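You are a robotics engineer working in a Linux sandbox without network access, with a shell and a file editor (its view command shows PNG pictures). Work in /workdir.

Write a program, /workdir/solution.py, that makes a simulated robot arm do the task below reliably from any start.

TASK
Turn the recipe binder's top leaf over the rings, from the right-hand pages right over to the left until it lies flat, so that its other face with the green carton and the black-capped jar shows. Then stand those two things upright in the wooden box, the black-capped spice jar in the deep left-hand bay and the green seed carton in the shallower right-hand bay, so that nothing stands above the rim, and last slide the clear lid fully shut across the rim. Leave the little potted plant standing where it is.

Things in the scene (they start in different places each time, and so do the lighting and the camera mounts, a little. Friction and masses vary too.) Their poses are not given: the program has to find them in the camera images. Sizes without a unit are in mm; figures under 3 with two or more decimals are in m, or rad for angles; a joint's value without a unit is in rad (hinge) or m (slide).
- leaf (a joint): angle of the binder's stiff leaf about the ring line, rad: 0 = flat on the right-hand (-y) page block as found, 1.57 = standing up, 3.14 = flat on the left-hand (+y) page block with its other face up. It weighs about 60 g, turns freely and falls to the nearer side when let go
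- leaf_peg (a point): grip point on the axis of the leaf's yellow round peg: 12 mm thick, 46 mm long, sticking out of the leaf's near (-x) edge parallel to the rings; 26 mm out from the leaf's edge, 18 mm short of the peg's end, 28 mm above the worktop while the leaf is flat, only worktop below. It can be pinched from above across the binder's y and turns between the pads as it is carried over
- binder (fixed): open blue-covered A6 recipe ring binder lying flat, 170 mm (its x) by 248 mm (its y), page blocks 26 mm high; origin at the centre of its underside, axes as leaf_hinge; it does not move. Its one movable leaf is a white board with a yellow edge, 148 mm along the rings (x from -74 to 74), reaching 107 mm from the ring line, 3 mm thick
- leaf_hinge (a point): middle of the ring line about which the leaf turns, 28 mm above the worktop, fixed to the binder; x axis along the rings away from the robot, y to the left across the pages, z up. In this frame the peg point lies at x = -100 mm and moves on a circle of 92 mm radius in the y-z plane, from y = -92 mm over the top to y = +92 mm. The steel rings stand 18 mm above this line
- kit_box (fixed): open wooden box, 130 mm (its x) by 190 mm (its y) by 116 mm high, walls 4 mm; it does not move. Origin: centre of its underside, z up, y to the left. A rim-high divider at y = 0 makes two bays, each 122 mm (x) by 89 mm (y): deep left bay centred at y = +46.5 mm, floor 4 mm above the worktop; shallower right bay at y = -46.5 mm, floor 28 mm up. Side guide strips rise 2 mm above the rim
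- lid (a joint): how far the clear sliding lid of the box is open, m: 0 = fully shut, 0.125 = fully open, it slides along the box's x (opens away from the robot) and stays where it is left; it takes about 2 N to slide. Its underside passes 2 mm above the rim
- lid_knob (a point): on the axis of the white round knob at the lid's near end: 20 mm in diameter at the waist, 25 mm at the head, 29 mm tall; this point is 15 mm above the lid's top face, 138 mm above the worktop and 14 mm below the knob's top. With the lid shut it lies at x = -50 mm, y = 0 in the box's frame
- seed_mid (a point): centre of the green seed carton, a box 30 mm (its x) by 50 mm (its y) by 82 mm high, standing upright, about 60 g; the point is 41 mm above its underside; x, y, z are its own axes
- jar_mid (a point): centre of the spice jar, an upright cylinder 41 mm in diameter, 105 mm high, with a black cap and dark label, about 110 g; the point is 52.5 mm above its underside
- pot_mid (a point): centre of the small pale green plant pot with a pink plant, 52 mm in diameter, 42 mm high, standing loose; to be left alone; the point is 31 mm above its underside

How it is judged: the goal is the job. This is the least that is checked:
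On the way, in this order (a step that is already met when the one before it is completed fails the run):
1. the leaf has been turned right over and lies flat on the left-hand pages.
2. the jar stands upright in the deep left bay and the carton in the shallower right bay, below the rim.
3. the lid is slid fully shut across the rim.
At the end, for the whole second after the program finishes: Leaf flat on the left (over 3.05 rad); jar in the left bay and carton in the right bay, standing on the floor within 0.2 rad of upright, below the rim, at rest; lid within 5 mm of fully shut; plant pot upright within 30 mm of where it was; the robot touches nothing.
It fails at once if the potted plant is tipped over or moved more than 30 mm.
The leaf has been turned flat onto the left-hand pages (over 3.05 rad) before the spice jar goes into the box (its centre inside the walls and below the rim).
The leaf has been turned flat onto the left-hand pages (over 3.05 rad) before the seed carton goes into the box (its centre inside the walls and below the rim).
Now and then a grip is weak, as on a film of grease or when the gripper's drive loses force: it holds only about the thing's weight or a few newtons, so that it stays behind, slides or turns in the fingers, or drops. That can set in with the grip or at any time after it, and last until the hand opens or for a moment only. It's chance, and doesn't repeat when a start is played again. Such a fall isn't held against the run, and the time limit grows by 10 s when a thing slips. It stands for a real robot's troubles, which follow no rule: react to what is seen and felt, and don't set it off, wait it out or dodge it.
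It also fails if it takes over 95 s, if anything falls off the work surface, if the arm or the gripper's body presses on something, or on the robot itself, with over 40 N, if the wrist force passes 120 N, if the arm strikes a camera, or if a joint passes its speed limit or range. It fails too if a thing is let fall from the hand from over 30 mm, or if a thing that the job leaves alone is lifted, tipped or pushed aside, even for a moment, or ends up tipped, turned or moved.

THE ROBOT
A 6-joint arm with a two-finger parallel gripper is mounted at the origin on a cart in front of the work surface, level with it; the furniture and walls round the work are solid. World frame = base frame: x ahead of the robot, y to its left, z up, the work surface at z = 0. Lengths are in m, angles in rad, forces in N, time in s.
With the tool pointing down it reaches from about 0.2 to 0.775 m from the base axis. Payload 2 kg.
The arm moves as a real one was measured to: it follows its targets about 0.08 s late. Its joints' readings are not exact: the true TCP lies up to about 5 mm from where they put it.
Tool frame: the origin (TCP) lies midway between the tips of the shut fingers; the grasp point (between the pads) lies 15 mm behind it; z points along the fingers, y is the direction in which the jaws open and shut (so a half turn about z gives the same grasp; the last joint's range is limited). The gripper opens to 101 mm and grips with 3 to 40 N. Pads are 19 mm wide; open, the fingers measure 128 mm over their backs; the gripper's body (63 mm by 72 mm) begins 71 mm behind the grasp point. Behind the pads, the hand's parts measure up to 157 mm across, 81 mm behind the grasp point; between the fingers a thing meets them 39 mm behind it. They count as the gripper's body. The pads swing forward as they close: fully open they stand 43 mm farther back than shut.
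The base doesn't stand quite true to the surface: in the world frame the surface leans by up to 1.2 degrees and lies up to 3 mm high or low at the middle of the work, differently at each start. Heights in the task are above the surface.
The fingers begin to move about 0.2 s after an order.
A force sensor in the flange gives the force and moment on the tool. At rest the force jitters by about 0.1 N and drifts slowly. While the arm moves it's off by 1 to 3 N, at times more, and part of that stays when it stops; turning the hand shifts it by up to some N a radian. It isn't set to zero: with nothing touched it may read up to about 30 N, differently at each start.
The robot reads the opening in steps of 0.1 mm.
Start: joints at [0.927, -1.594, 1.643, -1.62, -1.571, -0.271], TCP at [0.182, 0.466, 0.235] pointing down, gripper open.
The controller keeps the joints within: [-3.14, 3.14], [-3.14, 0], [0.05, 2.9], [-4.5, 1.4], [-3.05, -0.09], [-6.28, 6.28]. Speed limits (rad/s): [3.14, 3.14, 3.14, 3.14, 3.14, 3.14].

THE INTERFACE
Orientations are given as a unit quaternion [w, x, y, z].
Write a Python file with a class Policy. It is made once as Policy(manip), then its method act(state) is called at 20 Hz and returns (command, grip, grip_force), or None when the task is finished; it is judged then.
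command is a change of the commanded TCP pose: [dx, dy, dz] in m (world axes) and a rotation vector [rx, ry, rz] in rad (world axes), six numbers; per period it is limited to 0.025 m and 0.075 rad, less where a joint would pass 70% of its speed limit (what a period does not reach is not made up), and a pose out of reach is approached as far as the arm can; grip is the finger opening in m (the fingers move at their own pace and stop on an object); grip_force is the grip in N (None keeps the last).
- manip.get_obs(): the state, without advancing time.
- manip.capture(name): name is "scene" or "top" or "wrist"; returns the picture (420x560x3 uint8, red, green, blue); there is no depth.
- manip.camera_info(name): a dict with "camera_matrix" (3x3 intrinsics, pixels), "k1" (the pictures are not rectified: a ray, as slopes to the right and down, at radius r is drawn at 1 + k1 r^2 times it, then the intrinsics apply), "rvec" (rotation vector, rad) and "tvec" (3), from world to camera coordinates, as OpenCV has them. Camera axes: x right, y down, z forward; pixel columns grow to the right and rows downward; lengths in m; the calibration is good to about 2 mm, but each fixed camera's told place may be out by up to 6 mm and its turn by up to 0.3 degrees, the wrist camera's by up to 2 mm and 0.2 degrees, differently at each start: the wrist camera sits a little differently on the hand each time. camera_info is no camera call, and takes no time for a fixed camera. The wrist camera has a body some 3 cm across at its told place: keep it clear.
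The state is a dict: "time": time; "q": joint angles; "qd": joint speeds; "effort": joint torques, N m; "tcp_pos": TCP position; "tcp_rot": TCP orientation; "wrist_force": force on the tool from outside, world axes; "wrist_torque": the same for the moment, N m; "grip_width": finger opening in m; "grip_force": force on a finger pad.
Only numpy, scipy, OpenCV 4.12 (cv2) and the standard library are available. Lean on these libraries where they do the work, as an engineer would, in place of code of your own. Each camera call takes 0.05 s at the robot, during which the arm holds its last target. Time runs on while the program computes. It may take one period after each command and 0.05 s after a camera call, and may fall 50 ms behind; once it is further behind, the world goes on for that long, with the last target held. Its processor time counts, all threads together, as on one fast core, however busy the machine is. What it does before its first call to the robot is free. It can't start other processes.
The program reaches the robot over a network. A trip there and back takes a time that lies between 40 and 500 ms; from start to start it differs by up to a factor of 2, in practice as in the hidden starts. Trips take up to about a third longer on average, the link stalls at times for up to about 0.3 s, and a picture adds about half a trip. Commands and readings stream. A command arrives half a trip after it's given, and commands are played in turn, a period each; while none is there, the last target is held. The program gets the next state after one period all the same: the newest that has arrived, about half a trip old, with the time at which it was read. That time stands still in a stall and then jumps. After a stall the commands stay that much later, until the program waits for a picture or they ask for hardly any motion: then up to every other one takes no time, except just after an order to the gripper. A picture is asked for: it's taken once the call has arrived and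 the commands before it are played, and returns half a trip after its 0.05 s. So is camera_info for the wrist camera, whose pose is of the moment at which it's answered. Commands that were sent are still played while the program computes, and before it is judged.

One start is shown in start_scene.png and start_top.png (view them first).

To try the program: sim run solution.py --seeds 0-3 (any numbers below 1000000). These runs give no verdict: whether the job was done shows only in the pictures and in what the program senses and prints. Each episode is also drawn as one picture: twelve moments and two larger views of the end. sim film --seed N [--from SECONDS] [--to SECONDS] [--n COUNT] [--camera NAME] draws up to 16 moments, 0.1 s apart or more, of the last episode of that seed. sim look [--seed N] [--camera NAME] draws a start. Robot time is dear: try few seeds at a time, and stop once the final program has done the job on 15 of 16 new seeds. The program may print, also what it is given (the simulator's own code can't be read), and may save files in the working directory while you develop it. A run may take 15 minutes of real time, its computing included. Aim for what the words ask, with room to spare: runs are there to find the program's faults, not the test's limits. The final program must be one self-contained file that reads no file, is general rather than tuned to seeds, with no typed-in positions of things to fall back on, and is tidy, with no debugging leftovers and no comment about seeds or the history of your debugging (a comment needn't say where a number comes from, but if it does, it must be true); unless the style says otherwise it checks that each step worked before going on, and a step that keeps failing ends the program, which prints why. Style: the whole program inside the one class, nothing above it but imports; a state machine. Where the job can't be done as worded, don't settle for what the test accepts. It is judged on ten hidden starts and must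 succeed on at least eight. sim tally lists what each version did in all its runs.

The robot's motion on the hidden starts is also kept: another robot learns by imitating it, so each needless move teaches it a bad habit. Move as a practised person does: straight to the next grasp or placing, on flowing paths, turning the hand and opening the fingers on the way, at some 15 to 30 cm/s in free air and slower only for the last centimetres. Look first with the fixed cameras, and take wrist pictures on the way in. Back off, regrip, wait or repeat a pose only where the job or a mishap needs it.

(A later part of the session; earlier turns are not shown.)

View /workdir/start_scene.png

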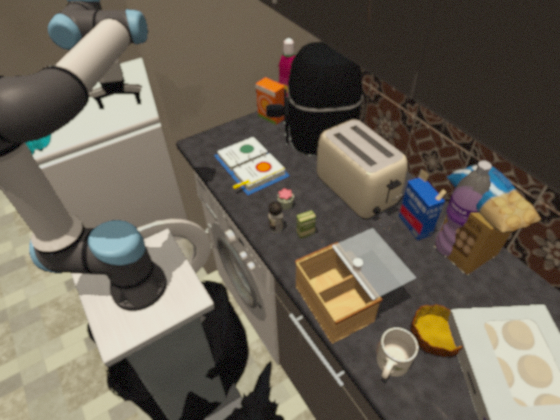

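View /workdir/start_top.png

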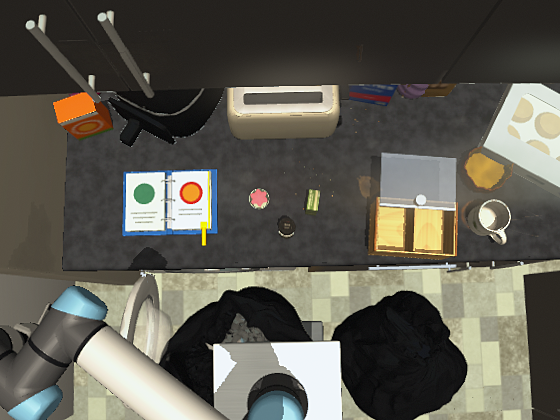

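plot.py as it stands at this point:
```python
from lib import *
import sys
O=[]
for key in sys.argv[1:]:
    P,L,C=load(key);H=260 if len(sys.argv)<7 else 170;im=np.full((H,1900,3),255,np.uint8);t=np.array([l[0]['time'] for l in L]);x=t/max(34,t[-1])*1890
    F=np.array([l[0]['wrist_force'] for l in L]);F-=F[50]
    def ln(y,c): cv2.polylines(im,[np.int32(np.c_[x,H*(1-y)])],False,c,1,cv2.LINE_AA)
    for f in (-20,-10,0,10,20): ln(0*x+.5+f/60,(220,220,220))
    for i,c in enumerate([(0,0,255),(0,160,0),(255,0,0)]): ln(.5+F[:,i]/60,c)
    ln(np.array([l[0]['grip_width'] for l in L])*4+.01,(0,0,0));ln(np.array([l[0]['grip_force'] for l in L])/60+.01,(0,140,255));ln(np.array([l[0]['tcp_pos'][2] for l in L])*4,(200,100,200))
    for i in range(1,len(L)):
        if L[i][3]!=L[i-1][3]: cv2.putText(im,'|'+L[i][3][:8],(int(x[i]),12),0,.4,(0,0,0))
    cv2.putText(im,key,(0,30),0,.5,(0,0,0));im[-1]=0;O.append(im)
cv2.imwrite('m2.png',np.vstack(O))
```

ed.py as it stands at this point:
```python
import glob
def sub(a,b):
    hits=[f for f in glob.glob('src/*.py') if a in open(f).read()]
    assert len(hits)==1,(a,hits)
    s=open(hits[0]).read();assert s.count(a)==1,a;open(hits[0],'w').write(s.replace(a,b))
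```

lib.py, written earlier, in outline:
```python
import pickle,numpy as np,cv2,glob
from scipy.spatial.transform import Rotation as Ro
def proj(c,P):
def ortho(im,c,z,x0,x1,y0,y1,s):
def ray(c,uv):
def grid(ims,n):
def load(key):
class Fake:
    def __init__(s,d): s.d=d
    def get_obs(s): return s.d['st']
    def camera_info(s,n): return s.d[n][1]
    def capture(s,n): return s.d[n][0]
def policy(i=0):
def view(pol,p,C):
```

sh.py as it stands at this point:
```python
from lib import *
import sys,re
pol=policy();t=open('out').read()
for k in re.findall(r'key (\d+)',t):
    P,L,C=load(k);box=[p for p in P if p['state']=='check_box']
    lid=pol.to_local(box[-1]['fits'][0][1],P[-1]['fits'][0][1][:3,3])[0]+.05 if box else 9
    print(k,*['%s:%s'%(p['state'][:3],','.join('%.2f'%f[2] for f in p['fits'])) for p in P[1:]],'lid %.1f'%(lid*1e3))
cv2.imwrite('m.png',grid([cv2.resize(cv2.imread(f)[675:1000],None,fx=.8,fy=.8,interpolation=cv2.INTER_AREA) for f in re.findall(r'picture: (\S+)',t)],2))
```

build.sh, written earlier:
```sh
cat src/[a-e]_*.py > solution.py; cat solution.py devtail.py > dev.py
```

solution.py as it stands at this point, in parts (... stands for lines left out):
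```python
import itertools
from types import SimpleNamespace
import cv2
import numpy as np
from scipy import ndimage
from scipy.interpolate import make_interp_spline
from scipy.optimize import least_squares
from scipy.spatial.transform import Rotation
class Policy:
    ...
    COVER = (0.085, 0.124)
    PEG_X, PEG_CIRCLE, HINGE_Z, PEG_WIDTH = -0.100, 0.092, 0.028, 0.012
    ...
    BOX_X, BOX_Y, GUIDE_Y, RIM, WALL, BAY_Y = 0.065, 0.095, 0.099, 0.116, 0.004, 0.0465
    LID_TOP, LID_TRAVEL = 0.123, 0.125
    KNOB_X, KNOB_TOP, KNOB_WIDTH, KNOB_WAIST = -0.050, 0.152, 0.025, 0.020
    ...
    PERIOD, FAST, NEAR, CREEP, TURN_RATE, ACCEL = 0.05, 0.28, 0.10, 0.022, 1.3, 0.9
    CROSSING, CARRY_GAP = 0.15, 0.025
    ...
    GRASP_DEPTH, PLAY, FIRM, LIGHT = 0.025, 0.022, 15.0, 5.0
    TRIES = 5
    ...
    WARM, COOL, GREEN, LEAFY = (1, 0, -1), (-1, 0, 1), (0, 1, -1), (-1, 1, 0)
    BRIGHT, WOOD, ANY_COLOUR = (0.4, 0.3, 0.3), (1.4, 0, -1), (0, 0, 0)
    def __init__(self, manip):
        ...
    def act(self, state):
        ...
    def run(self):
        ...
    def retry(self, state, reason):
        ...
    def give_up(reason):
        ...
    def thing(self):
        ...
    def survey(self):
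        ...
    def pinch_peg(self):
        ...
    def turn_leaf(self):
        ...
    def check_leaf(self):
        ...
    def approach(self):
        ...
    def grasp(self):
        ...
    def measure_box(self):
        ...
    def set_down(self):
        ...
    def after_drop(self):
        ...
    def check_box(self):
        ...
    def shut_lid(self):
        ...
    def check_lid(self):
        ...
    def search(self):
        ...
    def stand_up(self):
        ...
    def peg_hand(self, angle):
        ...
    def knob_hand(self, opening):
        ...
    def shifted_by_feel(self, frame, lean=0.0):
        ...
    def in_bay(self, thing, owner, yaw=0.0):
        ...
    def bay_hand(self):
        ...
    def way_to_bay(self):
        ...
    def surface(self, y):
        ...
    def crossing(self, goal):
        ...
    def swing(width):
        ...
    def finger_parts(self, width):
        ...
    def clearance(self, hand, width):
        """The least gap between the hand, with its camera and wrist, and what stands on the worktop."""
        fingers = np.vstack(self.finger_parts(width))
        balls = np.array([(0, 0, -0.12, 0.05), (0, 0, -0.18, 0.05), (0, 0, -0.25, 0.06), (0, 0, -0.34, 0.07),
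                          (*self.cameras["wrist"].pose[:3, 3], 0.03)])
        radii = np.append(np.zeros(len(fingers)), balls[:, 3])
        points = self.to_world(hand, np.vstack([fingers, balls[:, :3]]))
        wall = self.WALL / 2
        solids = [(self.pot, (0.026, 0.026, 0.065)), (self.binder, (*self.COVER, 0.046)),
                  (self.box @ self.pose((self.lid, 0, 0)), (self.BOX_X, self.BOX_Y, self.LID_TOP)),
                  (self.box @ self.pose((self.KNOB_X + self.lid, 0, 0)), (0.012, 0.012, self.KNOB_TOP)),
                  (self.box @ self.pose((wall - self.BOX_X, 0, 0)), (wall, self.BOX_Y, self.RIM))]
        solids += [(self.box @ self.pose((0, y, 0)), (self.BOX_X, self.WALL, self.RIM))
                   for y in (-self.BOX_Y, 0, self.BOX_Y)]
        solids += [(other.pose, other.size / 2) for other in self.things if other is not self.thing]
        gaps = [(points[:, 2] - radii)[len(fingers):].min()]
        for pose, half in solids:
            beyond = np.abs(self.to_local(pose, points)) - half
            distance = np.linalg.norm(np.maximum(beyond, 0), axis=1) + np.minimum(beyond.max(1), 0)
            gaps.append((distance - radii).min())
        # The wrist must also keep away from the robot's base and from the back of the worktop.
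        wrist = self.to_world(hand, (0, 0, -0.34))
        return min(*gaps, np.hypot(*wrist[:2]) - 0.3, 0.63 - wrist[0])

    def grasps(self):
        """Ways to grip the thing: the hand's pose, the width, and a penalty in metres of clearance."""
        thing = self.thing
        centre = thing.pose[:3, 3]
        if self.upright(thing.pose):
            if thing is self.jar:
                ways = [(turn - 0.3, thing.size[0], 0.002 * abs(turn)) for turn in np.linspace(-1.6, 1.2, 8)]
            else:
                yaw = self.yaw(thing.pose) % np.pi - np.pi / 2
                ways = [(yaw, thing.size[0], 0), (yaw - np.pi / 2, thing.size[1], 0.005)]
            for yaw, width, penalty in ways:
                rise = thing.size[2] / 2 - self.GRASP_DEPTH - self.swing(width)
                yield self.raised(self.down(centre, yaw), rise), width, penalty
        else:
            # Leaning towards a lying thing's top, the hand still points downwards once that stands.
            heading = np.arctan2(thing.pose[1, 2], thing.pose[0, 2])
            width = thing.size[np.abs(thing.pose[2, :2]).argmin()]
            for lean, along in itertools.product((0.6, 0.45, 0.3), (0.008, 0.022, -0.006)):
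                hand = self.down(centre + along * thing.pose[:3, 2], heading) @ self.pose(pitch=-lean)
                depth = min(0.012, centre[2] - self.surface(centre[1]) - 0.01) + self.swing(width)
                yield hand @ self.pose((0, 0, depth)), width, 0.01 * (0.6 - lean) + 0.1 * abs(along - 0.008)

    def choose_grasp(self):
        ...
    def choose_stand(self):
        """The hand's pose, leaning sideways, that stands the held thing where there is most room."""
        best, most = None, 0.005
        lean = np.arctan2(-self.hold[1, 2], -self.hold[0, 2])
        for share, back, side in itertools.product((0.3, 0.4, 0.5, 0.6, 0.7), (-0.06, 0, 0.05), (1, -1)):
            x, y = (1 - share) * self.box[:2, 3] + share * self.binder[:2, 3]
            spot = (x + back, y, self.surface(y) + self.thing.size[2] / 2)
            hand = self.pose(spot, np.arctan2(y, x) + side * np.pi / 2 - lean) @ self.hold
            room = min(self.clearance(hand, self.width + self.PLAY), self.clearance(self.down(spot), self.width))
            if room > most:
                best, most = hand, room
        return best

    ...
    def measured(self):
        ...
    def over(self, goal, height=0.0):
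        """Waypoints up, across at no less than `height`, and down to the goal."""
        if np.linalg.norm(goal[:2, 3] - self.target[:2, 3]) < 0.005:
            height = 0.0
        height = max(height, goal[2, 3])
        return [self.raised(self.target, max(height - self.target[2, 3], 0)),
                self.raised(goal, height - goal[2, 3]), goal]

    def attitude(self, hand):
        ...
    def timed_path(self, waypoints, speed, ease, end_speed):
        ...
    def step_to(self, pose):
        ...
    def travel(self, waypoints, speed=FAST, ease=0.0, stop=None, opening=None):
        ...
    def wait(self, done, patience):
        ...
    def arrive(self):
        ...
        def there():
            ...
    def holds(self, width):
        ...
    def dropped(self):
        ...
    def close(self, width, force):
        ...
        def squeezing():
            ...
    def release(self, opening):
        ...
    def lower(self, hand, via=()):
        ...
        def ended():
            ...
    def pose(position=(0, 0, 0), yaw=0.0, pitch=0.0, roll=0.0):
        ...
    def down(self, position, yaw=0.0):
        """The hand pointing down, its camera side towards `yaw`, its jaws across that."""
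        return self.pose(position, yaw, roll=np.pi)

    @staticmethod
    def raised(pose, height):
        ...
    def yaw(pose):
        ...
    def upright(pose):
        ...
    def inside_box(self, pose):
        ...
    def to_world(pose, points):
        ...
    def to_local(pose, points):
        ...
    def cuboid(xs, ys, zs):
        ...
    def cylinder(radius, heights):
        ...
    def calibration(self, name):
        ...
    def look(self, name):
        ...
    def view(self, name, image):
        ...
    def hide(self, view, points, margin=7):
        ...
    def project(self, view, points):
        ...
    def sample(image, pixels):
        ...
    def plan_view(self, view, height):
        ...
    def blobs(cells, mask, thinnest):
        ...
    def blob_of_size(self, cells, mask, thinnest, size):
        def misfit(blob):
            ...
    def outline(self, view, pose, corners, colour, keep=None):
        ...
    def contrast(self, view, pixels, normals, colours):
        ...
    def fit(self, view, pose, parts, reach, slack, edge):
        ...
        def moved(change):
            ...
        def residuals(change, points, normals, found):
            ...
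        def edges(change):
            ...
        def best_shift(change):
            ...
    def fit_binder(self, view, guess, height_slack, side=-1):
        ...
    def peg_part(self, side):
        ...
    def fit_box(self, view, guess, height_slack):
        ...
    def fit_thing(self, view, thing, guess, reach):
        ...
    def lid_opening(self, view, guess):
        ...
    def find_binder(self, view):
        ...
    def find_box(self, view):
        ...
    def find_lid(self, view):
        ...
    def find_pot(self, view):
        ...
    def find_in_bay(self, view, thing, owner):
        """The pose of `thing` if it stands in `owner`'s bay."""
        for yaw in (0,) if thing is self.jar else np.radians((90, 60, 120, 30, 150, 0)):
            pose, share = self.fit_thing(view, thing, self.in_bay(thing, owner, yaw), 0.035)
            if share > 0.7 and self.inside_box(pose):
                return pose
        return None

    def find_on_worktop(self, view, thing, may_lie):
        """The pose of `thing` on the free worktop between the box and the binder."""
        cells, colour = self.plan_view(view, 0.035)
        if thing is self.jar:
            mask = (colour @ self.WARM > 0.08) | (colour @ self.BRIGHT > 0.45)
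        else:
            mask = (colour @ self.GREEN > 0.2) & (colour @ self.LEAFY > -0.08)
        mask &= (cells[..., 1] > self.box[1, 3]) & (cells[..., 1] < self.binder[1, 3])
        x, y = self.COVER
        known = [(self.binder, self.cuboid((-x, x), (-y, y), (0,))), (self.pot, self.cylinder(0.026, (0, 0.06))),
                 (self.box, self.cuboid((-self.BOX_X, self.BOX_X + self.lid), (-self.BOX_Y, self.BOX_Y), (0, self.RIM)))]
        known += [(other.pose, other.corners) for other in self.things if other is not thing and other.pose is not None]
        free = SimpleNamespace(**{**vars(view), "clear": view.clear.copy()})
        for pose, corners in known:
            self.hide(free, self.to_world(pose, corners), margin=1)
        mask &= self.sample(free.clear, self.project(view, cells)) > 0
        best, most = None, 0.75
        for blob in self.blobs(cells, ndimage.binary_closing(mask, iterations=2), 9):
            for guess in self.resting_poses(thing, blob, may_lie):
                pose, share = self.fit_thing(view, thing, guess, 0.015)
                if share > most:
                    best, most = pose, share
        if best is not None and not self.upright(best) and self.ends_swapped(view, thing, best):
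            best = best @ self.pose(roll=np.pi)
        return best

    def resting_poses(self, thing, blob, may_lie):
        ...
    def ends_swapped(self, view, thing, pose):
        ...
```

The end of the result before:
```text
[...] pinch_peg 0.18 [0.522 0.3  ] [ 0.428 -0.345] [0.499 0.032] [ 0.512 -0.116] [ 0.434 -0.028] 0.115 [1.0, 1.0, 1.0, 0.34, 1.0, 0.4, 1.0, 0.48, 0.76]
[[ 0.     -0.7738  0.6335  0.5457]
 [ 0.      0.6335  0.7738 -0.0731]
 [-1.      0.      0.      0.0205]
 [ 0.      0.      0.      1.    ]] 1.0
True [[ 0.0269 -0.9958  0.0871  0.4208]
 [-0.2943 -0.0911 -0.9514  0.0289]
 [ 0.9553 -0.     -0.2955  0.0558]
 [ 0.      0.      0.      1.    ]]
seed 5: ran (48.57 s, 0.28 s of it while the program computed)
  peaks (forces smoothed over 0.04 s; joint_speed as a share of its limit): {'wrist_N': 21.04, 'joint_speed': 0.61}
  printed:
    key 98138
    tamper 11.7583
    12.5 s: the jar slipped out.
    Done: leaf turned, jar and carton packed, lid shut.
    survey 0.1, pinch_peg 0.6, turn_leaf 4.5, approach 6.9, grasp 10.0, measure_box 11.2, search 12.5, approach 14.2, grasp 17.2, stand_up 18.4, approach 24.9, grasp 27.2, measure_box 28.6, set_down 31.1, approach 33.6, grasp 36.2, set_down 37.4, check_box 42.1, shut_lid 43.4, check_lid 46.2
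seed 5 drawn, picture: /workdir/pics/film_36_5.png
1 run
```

```bash
cd /workdir; sim film --seed 5 --from 15 --to 29 --n 16 | tee out2; cp $(grep -o '/workdir.*png' out2) m.png; python3 plot.py 98138; cat solution.py | sed -n 1,330p
```

View /workdir/m.png

```text
picture: /workdir/pics/part_0_5.png
import itertools
from types import SimpleNamespace

import cv2
import numpy as np
from scipy import ndimage
from scipy.interpolate import make_interp_spline
from scipy.optimize import least_squares
from scipy.spatial.transform import Rotation


class Policy:
    """Turns the binder's leaf, packs the jar and the carton, and shuts the lid.

    A state machine: each state is a generator that yields one command a period
    and returns the next state. Poses are 4x4 matrices in the world frame. The top
    camera finds everything; a wrist picture on the way in refines each target.
    """

    # Binder, in its own frame.
    COVER = (0.085, 0.124)
    PEG_X, PEG_CIRCLE, HINGE_Z, PEG_WIDTH = -0.100, 0.092, 0.028, 0.012
    # Box, in its own frame.
    BOX_X, BOX_Y, GUIDE_Y, RIM, WALL, BAY_Y = 0.065, 0.095, 0.099, 0.116, 0.004, 0.0465
    LID_TOP, LID_TRAVEL = 0.123, 0.125
    KNOB_X, KNOB_TOP, KNOB_WIDTH, KNOB_WAIST = -0.050, 0.152, 0.025, 0.020
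    # Motion.
    PERIOD, FAST, NEAR, CREEP, TURN_RATE, ACCEL = 0.05, 0.28, 0.10, 0.022, 1.3, 0.9
    CROSSING, CARRY_GAP = 0.15, 0.025
    # Gripping: depth of the pads on a thing, spare opening, forces.
    GRASP_DEPTH, PLAY, FIRM, LIGHT = 0.025, 0.022, 15.0, 5.0
    TRIES = 5
    # Weights on log red, green and blue; those that sum to zero ignore shadows.
    WARM, COOL, GREEN, LEAFY = (1, 0, -1), (-1, 0, 1), (0, 1, -1), (-1, 1, 0)
    BRIGHT, WOOD, ANY_COLOUR = (0.4, 0.3, 0.3), (1.4, 0, -1), (0, 0, 0)

    def __init__(self, manip):
        self.manip = manip
        self.state = manip.get_obs()
        self.target = self.measured()
        self.grip, self.force = self.state["grip_width"], self.LIGHT
        self.cameras = {name: self.calibration(name) for name in ("top", "wrist")}
        # A thing's frame is at its centre, with z along its height.
        self.jar = SimpleNamespace(
            name="jar", size=np.array([0.041, 0.041, 0.105]), corners=self.cylinder(0.02, (-0.052, 0.052)),
            colour=self.WARM, on_wood=(-1.4, 0, 1), edge=0.1, bay=self.BAY_Y, floor=0.004,
            pose=None, packed=False)
        self.carton = SimpleNamespace(
            name="carton", size=np.array([0.030, 0.050, 0.082]),
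            corners=self.cuboid((-0.015, 0.015), (-0.025, 0.025), (-0.041, 0.041)),
            colour=self.GREEN, on_wood=(-1.6, 1, 0), edge=0.2, bay=-self.BAY_Y, floor=0.028,
            pose=None, packed=False)
        self.things = (self.jar, self.carton)
        self.binder = self.box = self.pot = self.lid = None
        # The chosen grasp: the hand's pose in the thing's frame, and the width between the pads.
        self.hold = self.width = None
        self.box_measured = False
        self.seen_packed = None  # A thing that the top camera has found standing in its bay.
        self.rest_force = self.state["wrist_force"]
        self.setbacks = {}
        self.machine = self.run()

    def act(self, state):
        self.state = state
        command = next(self.machine, None)
        return None if command is None else (command, self.grip, self.force)

    def run(self):
        state = self.survey
        while state:
            state = yield from state()

    def retry(self, state, reason):
        """Goes to `state` after a setback, or ends the program if that setback keeps coming."""
        self.setbacks[reason] = self.setbacks.get(reason, 0) + 1
        if self.setbacks[reason] >= self.TRIES:
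            return self.give_up(f"{reason}, {self.TRIES} times")
        print(f"{self.state['time']:.1f} s: {reason}.")
        return state

    @staticmethod
    def give_up(reason):
        print(f"Giving up: {reason}.")

    @property
    def thing(self):
        """The thing to pack next."""
        return next((thing for thing in self.things if not thing.packed), None)

    # ------------------------------------------------------------------ states

    def survey(self):
        view = yield from self.look("top")
        self.binder, self.box, self.pot = self.find_binder(view), self.find_box(view), self.find_pot(view)
        if any(pose is None for pose in (self.binder, self.box, self.pot)):
            return self.retry(self.survey, "the binder, the box or the plant was not found")
        self.lid = self.find_lid(view)
        if self.lid is None:
            return self.retry(self.survey, "the lid's knob was not found")
        for thing in (self.carton, self.jar):
            thing.pose = self.find_on_worktop(view, thing, may_lie=False)
            if thing.pose is None:
                return self.retry(self.survey, f"the {thing.name} was not found")
        return self.pinch_peg

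    def pinch_peg(self):
        self.grip = self.PEG_WIDTH + self.PLAY
        yield from self.travel([self.binder @ self.down((self.PEG_X - 0.01, -0.055, 0.13))])
        view = yield from self.look("wrist")
        binder, share = self.fit_binder(view, self.binder, 0.007)
        if share < 0.6:
            return self.retry(self.pinch_peg, "the binder was not seen from the hand")
        # What the top camera got wrong for the binder, it got wrong for everything.
        for pose in (self.cameras["top"].pose, self.box, self.pot, self.jar.pose, self.carton.pose):
            pose[:2, 3] += binder[:2, 3] - self.binder[:2, 3]
        self.binder = binder
        yield from self.travel([self.raised(self.peg_hand(0), 0.045), self.peg_hand(0)], ease=0.015)
        if not (yield from self.close(self.PEG_WIDTH, self.LIGHT)):
            return self.retry(self.check_leaf, "the peg was not gripped")
        self.binder = self.shifted_by_feel(self.binder, lean=3.0)
        return self.turn_leaf

    def turn_leaf(self):
        arc = [self.peg_hand(angle) for angle in np.linspace(0, np.pi - 0.02, 25)[1:]]
        if (yield from self.travel(arc, speed=0.18, ease=0.015, stop=lambda: not self.holds(self.PEG_WIDTH))):
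            return self.retry(self.check_leaf, "the peg slipped out")
        yield from self.release(self.PEG_WIDTH + self.PLAY)
        return self.approach

    def check_leaf(self):
        """Sees to which side the leaf has fallen."""
        yield from self.release(self.PEG_WIDTH + self.PLAY)
        yield from self.travel(self.over(self.raised(self.peg_hand(np.pi / 2), 0.04)))
        view = yield from self.look("wrist")
        right, left = (self.fit(view, self.binder, [self.peg_part(side)], 0.006, (0.002, 0.01), 0.6)[1]
                       for side in (-1, 1))
        if max(left, right) < 0.6:
            return self.retry(self.check_leaf, "the leaf lies on neither side")
        return self.approach if left > right else self.pinch_peg

    def approach(self):
        thing = self.thing
        if not self.inside_box(thing.pose):
            thing.pose[2, 3] = self.surface(thing.pose[1, 3]) + np.abs(thing.pose[2, :3]) @ thing.size / 2
        if not self.choose_grasp():
            return self.give_up(f"there is no room for the hand round the {thing.name}")
        above = thing.pose @ self.hold @ self.pose((0, 0, -0.07))
        yield from self.travel(self.over(above, self.crossing(above)), opening=self.width + self.PLAY)
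        view = yield from self.look("wrist")
        pose, share = self.fit_thing(view, thing, thing.pose, 0.02)
        if share < (0.45 if thing is self.jar else 0.65):
            return self.retry(self.search, f"the {thing.name} is not where it was expected")
        thing.pose = pose
        return self.grasp

    def grasp(self):
        hand = self.thing.pose @ self.hold
        yield from self.wait(lambda: self.state["grip_width"] > self.width, 1.0)
        yield from self.travel([hand @ self.pose((0, 0, -0.04)), hand], ease=0.01)
        if not (yield from self.close(self.width, self.FIRM)):
            state = self.search if self.dropped() else self.approach
            yield from self.release(self.width + self.PLAY)
            return self.retry(state, f"the {self.thing.name} was not gripped firmly")
        if not self.upright(self.thing.pose):
            return self.stand_up
        return self.set_down if self.box_measured else self.measure_box

    def measure_box(self):
        """Carries the first thing to above its bay, and takes the box's pose from there."""
        if (yield from self.travel(self.way_to_bay(), stop=self.dropped)):
            return self.after_drop()
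        view = yield from self.look("wrist")
        if self.dropped():
            return self.after_drop()
        self.hide(view, self.to_world(self.target @ np.linalg.inv(self.hold), self.thing.corners))
        box, share = self.fit_box(view, self.box, 0.005)
        if share < 0.6:
            return self.retry(self.measure_box, "the box was not seen from the hand")
        self.box, self.box_measured = box, True
        return self.set_down

    def set_down(self):
        thing, hand = self.thing, self.bay_hand()
        landed = yield from self.lower(hand, self.way_to_bay())
        if self.dropped():
            return self.after_drop()
        yield from self.release(self.width + 0.009)
        thing.pose, thing.packed = hand @ np.linalg.inv(self.hold), True
        return self.approach if landed and self.thing else self.check_box

    def after_drop(self):
        """The state that looks for the thing nearest to where it left the fingers."""
        thing, here = self.thing, self.measured()
        if np.linalg.norm(here[:2, 3] - thing.pose[:2, 3]) < 0.02:
            state, self.grip = self.approach, self.width + self.PLAY
        elif np.linalg.norm(here[:2, 3] - self.in_bay(thing, thing)[:2, 3]) < 0.02:
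            thing.pose, thing.packed = self.bay_hand() @ np.linalg.inv(self.hold), True
            state = self.check_box
        else:
            state = self.search
        return self.retry(state, f"the {thing.name} slipped out")

    def check_box(self):
        """Sees, on the way to the knob, that what was put in the box stands in its bay."""
        yield from self.travel(self.over(self.box @ self.down((0.005, -0.02, 0.19))),
                               opening=self.KNOB_WIDTH + self.PLAY)
        view = yield from self.look("wrist")
        box, share = self.fit_box(view, self.box, 0.004)
        if share > 0.6:
            self.box = box
        for thing in self.things:
            if thing.packed and thing is not self.seen_packed and self.find_in_bay(view, thing, thing) is None:
                thing.packed = False
                return self.retry(self.search, f"the {thing.name} does not stand in its bay")
        self.lid = self.lid_opening(view, self.lid) or self.lid
        return self.approach if self.thing else self.shut_lid

    def shut_lid(self):
        """Draws the knob a little past the end stop, in a grip light enough to yield there."""
        yield from self.travel(self.over(self.knob_hand(self.lid), self.target[2, 3]), ease=0.01)
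        if (yield from self.close(self.KNOB_WIDTH, self.LIGHT)):
            self.box = self.shifted_by_feel(self.box)
            slipped = yield from self.travel([self.knob_hand(-0.004)], speed=0.18, ease=0.015,
                                             stop=lambda: not self.holds(self.KNOB_WAIST))
            self.lid = self.lid / 2 if slipped else 0.0
        yield from self.release(self.KNOB_WIDTH + self.PLAY)
        return self.check_lid

    def check_lid(self):
        """Lifts the hand off the knob and sees from there whether the lid is shut."""
        yield from self.travel(self.over(self.raised(self.knob_hand(self.lid), 0.06)))
        view = yield from self.look("wrist")
        self.lid = self.find_lid(view)
        if self.lid is None:
            self.lid = self.LID_TRAVEL / 2
            return self.retry(self.check_lid, "the knob was not seen")
        if self.lid > 0.003:
            return self.retry(self.shut_lid, "the lid is still open")
        print("Done: leaf turned, jar and carton packed, lid shut.")
        return None

    def search(self):
        """Draws the arm back out of the top camera's view, and looks for a dropped thing."""
        thing = self.thing
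        aside = self.down((self.box[0, 3] - 0.2, self.box[1, 3], 0.2))
        yield from self.travel(self.over(aside), opening=thing.size[0] + self.PLAY)
        view = yield from self.look("top")
        for owner in self.things:
            pose = None if owner.packed else self.find_in_bay(view, thing, owner)
            if pose is not None:
                thing.pose, thing.packed = pose, owner is thing
                self.seen_packed = thing if thing.packed else None
                return self.check_box if thing.packed else self.approach
        pose = self.find_on_worktop(view, thing, may_lie=True)
        if pose is None:
            return self.retry(self.search, f"the {thing.name} is neither on the free worktop nor upright in a bay")
        thing.pose = pose
        return self.approach

    def stand_up(self):
        """Stands a thing that was picked up lying on a free spot, to be gripped again from above."""
        thing, hand = self.thing, self.choose_stand()
        if hand is None:
            yield from self.release(self.width + self.PLAY)
            return self.give_up(f"there is no room to stand the {thing.name} up")
        if not (yield from self.travel(self.over(self.raised(hand, 0.05), 0.18), speed=0.2, stop=self.dropped)):
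            yield from self.arrive()
            yield from self.lower(hand)
        if self.dropped():
            return self.retry(self.search, f"the {thing.name} slipped out")
        thing.pose = hand @ np.linalg.inv(self.hold)
        yield from self.release(self.width + self.PLAY)
        yield from self.travel([self.raised(self.target @ self.pose((0, 0, -0.03)), 0.05)])
        return self.approach

    # ---------------------------------------------------------------- planning

    def peg_hand(self, angle):
        """The hand's pose for an angle of the leaf.

        At first the peg rolls down the pad that pushes it; it wedges unless the hand rises by as much.
        """
        y, z = -self.PEG_CIRCLE * np.cos(angle), self.PEG_CIRCLE * np.sin(angle)
        rolled = self.PEG_WIDTH / 2 * np.interp(angle, (0, 1, np.pi), (0, 1.05, 0))
        return self.binder @ self.down((self.PEG_X - 0.002, y, self.HINGE_Z + z + rolled - 0.018))

    def knob_hand(self, opening):
        return self.box @ self.down((self.KNOB_X + opening, 0, self.LID_TOP + 0.008))

    def shifted_by_feel(self, frame, lean=0.0):
        """Shifts a gripped fixture's frame along its y, so that the jaws press that way with `lean` N."""
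        load = (self.state["wrist_force"] - self.rest_force) @ frame[:3, 1]
        return frame @ self.pose((0, np.clip((load + lean) / 5000, -0.003, 0.003), 0))

    def in_bay(self, thing, owner, yaw=0.0):
        """The pose of `thing` standing in the middle of the uncovered part of `owner`'s bay."""
        middle = (self.WALL + self.lid) / 2 - self.BOX_X
        return self.box @ self.pose((middle, owner.bay, owner.floor + thing.size[2] / 2), yaw)

    def bay_hand(self):
        """The wider the grip, the further the jaws are turned towards the bay's length."""
        yaw = np.interp(self.width, (0.030, 0.041, 0.050), (0, -0.8, -np.pi / 2))
        return self.in_bay(self.thing, self.thing, yaw - self.yaw(self.hold)) @ self.hold

    def way_to_bay(self):
        hover = self.raised(self.bay_hand(), self.RIM + self.CARRY_GAP - self.thing.floor)
        if np.linalg.norm(hover[:3, 3] - self.target[:3, 3]) < 0.02:
            return [self.raised(hover, -self.CARRY_GAP)]
        return self.over(hover)

    def surface(self, y):
        """The worktop's height, from its heights under the box and under the binder."""
        return np.interp(y, (self.box[1, 3], self.binder[1, 3]), (self.box[2, 3], self.binder[2, 3]))

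    def crossing(self, goal):
        """The height at which the empty hand clears everything on its way to the goal."""
        knob = self.knob_hand(self.lid)[:2, 3]
        gap = np.linalg.norm(np.linspace(self.target[:2, 3], goal[:2, 3]) - knob, axis=1).min()
        return self.CROSSING + (0.025 if gap < 0.055 else 0)

    @staticmethod
    def swing(width):
        """How far the fingertips stand back from the TCP at an opening."""
        return 0.055 * (np.cos(0.058) - np.sqrt(1 - (np.sin(0.058) + width / 0.11) ** 2))

    def finger_parts(self, width):
        """Boxes round the two fingers and their links, in the tool frame."""
        tip, half = -self.swing(width), width / 2
        return [self.cuboid((-0.011, 0.011), (side * half, side * (half + thickness)), heights)
                for side in (-1, 1)
```

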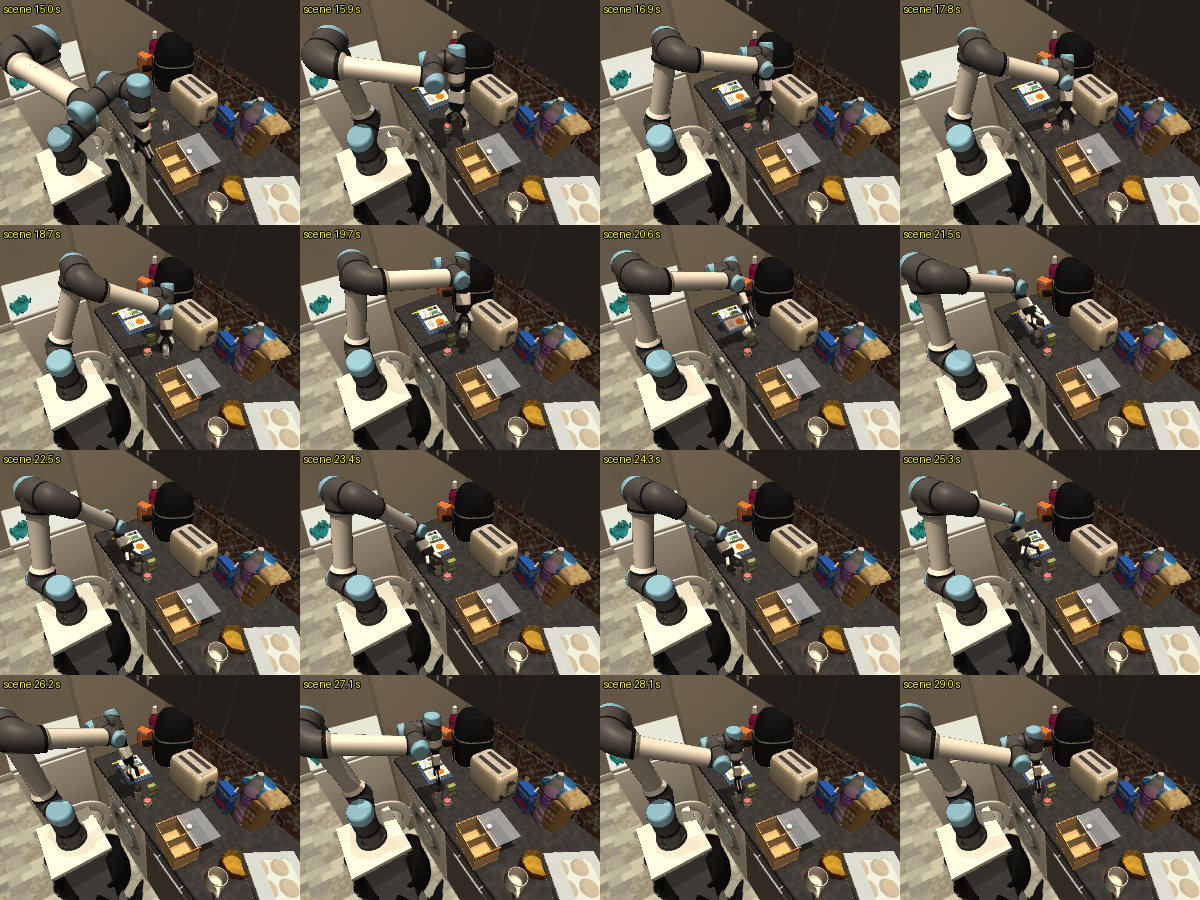

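```bash
cd /workdir; python3 - <<'E'
from ed import sub
sub('''        for owner in self.things:
            pose = None if owner.packed else self.find_in_bay(view, thing, owner)
            if pose is not None:
                thing.pose, thing.packed = pose, owner is thing
                self.seen_packed = thing if thing.packed else None
                return self.check_box if thing.packed else self.approach
        pose = self.find_on_worktop(view, thing, may_lie=True)
        if pose is None:
            return self.retry(self.search, f"the {thing.name} is neither on the free worktop nor upright in a bay")
        thing.pose = pose
        return self.approach
''','''        finds = [(*self.find_in_bay(view, thing, owner), owner) for owner in self.things if not owner.packed]
        finds.append((*self.find_on_worktop(view, thing, may_lie=True), None))
        pose, share, owner = max(finds, key=lambda find: find[1])
        if share < 0.8:
            return self.retry(self.search, f"the {thing.name} is neither on the free worktop nor upright in a bay")
        thing.pose, thing.packed = pose, owner is thing
        self.seen_packed = thing if thing.packed else None
        return self.check_box if thing.packed else self.approach
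''')
sub("self.find_in_bay(view, thing, thing) is None:","self.find_in_bay(view, thing, thing)[1] < 0.7:")
sub('''            thing.pose = self.find_on_worktop(view, thing, may_lie=False)
            if thing.pose is None:
                return self.retry(self.survey, f"the {thing.name} was not found")
''','''            pose, share = self.find_on_worktop(view, thing, may_lie=False)
            if share < 0.75:
                return self.retry(self.survey, f"the {thing.name} was not found")
            thing.pose = pose
''')
sub('''        """The pose of `thing` if it stands in `owner`'s bay."""
''','''        """The best fit, as a pose and a share of edges, of `thing` standing in `owner`'s bay."""
        best, most = None, 0.0
''')
sub('''            if share > 0.7 and self.inside_box(pose):
                return pose
        return None''','''            if share > most and self.inside_box(pose):
                best, most = pose, share
            if most > 0.8:
                break
        return best, most''')
sub('"""The pose of `thing` on the free worktop between the box and the binder."""','"""The best fit, as a pose and a share of edges, of `thing` between the box and the binder."""')
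sub("best, most = None, 0.75","best, most = None, 0.0")
sub('''roll=np.pi)
        return best
''','''roll=np.pi)
        return best, most
''')
sub('''        known = [(self.binder, self.cuboid((-x, x), (-y, y), (0,))), (self.pot, self.cylinder(0.026, (0, 0.06))),
                 (self.box, self.cuboid((-self.BOX_X, self.BOX_X + self.lid), (-self.BOX_Y, self.BOX_Y), (0, self.RIM)))]
''','''        box_and_lid = self.cuboid((-self.BOX_X, self.BOX_X + self.lid), (-self.BOX_Y, self.BOX_Y), (0, self.RIM))
        known = [(self.binder, self.cuboid((self.PEG_X - 0.02, x), (-y, y), (0,))),
                 (self.pot, self.cylinder(0.026, (0, 0.06))), (self.box, box_and_lid)]
''')
sub('''        return [self.raised(self.target, max(height - self.target[2, 3], 0)),
                self.raised(goal, height - goal[2, 3]), goal]
''','''        return [self.lifted_to(self.target, height), self.lifted_to(goal, height), goal]

    def lifted_to(self, hand, height):
        """The hand raised to `height`, and drawn back if its wrist would rise under the wall cabinets."""
        rise = max(height - hand[2, 3], 0)
        lifted = self.raised(hand, rise)
        lifted[0, 3] -= np.clip(self.to_world(hand, self.WRIST)[0] - 0.54, 0, rise / 2)
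        return lifted
''')
sub("wrist = self.to_world(hand, (0, 0, -0.34))","wrist = self.to_world(hand, self.WRIST)")
sub("(0, 0, -0.34, 0.07)","(*self.WRIST, 0.07)")
sub("    CROSSING, CARRY_GAP = 0.15, 0.025\n","    CROSSING, CARRY_GAP = 0.15, 0.025\n    WRIST = (0, 0, -0.34)  # The arm's wrist, in the tool frame.\n")
sub("# What the top camera got wrong for the binder, it got wrong for everything.","# The top camera's error at the binder is much the same all over the worktop.")
sub('''    def shifted_by_feel(self, frame, lean=0.0):
        """Shifts a gripped fixture's frame along its y, so that the jaws press that way with `lean` N."""''','''    def shifted_by_feel(self, frame, press=0.0):
        """Shifts a gripped fixture's frame along its y, so that the jaws push that way with about `press` N."""''')
sub("(load + lean) / 5000","(load + press) / self.STIFFNESS")
sub("lean=3.0","press=3.0")
sub("    TRIES = 5\n","    STIFFNESS = 5000.0  # Sideways at the pads, N/m.\n    TRIES = 5\n")
E
sh build.sh; awk 'length>120' solution.py; python3 -c "
from lib import *
for i in range(16):
    p=policy(i)
    try: next(p.survey())
    except StopIteration as e: o=[e.value.__name__]
    for t in p.things:
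        ok=p.choose_grasp();h=t.pose@p.hold;o+=[ok,p.width,round(p.yaw(h),2),round(p.clearance(h,p.width+p.PLAY),3)];t.packed=True
    print(*o)
"; sed 's/ways = \[(yaw, thing.size\[0\], 0), /ways = [/' dev.py > tam.py; sim run tam.py --seeds 5 | tee out; python3 plot.py 98138; python3 sh.py
```

View /workdir/m2.png

```text
pinch_peg True 0.041 -0.3 0.031 True 0.03 0.28 0.018
pinch_peg True 0.041 -0.3 0.043 True 0.03 -0.05 0.054
pinch_peg True 0.041 -0.3 0.037 True 0.03 -0.06 0.054
pinch_peg True 0.041 -0.3 0.031 True 0.03 -0.14 0.043
pinch_peg True 0.041 -0.3 0.042 True 0.03 -0.09 0.039
pinch_peg True 0.041 -0.3 0.056 True 0.03 -0.05 0.031
pinch_peg True 0.041 -0.3 0.04 True 0.03 -0.19 0.041
pinch_peg True 0.041 -0.3 0.062 True 0.03 -0.39 0.037
pinch_peg True 0.041 -0.3 0.039 True 0.03 -0.25 0.043
pinch_peg True 0.041 -0.3 0.053 True 0.03 0.08 0.037
pinch_peg True 0.041 -0.3 0.034 True 0.03 0.11 0.032
pinch_peg True 0.041 -0.3 0.037 True 0.03 -0.39 0.029
pinch_peg True 0.041 -0.3 0.039 True 0.03 -0.31 0.043
pinch_peg True 0.041 -0.3 0.053 True 0.03 0.13 0.048
pinch_peg True 0.041 -0.3 0.046 True 0.03 -0.34 0.022
pinch_peg True 0.041 -0.3 0.062 True 0.03 0.05 0.03
seed 5: ran (31.92 s, 0.14 s of it while the program computed)
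  peaks (forces smoothed over 0.04 s; joint_speed as a share of its limit): {'wrist_N': 21.06, 'joint_speed': 0.4}
  printed:
    key 98138
    Done: leaf turned, jar and carton packed, lid shut.
    survey 0.1, pinch_peg 0.6, turn_leaf 4.5, approach 6.9, grasp 9.9, measure_box 11.2, set_down 13.3, approach 16.0, grasp 18.5, set_down 19.7, check_box 24.3, shut_lid 26.6, check_lid 29.5
seed 5 drawn, picture: /workdir/pics/film_37_5.png
1 run
98138 pin:1.00 app:0.89 mea:1.00 app:0.71 che:1.00,1.00,0.95,0.76 che:1.00 lid -1.6
```

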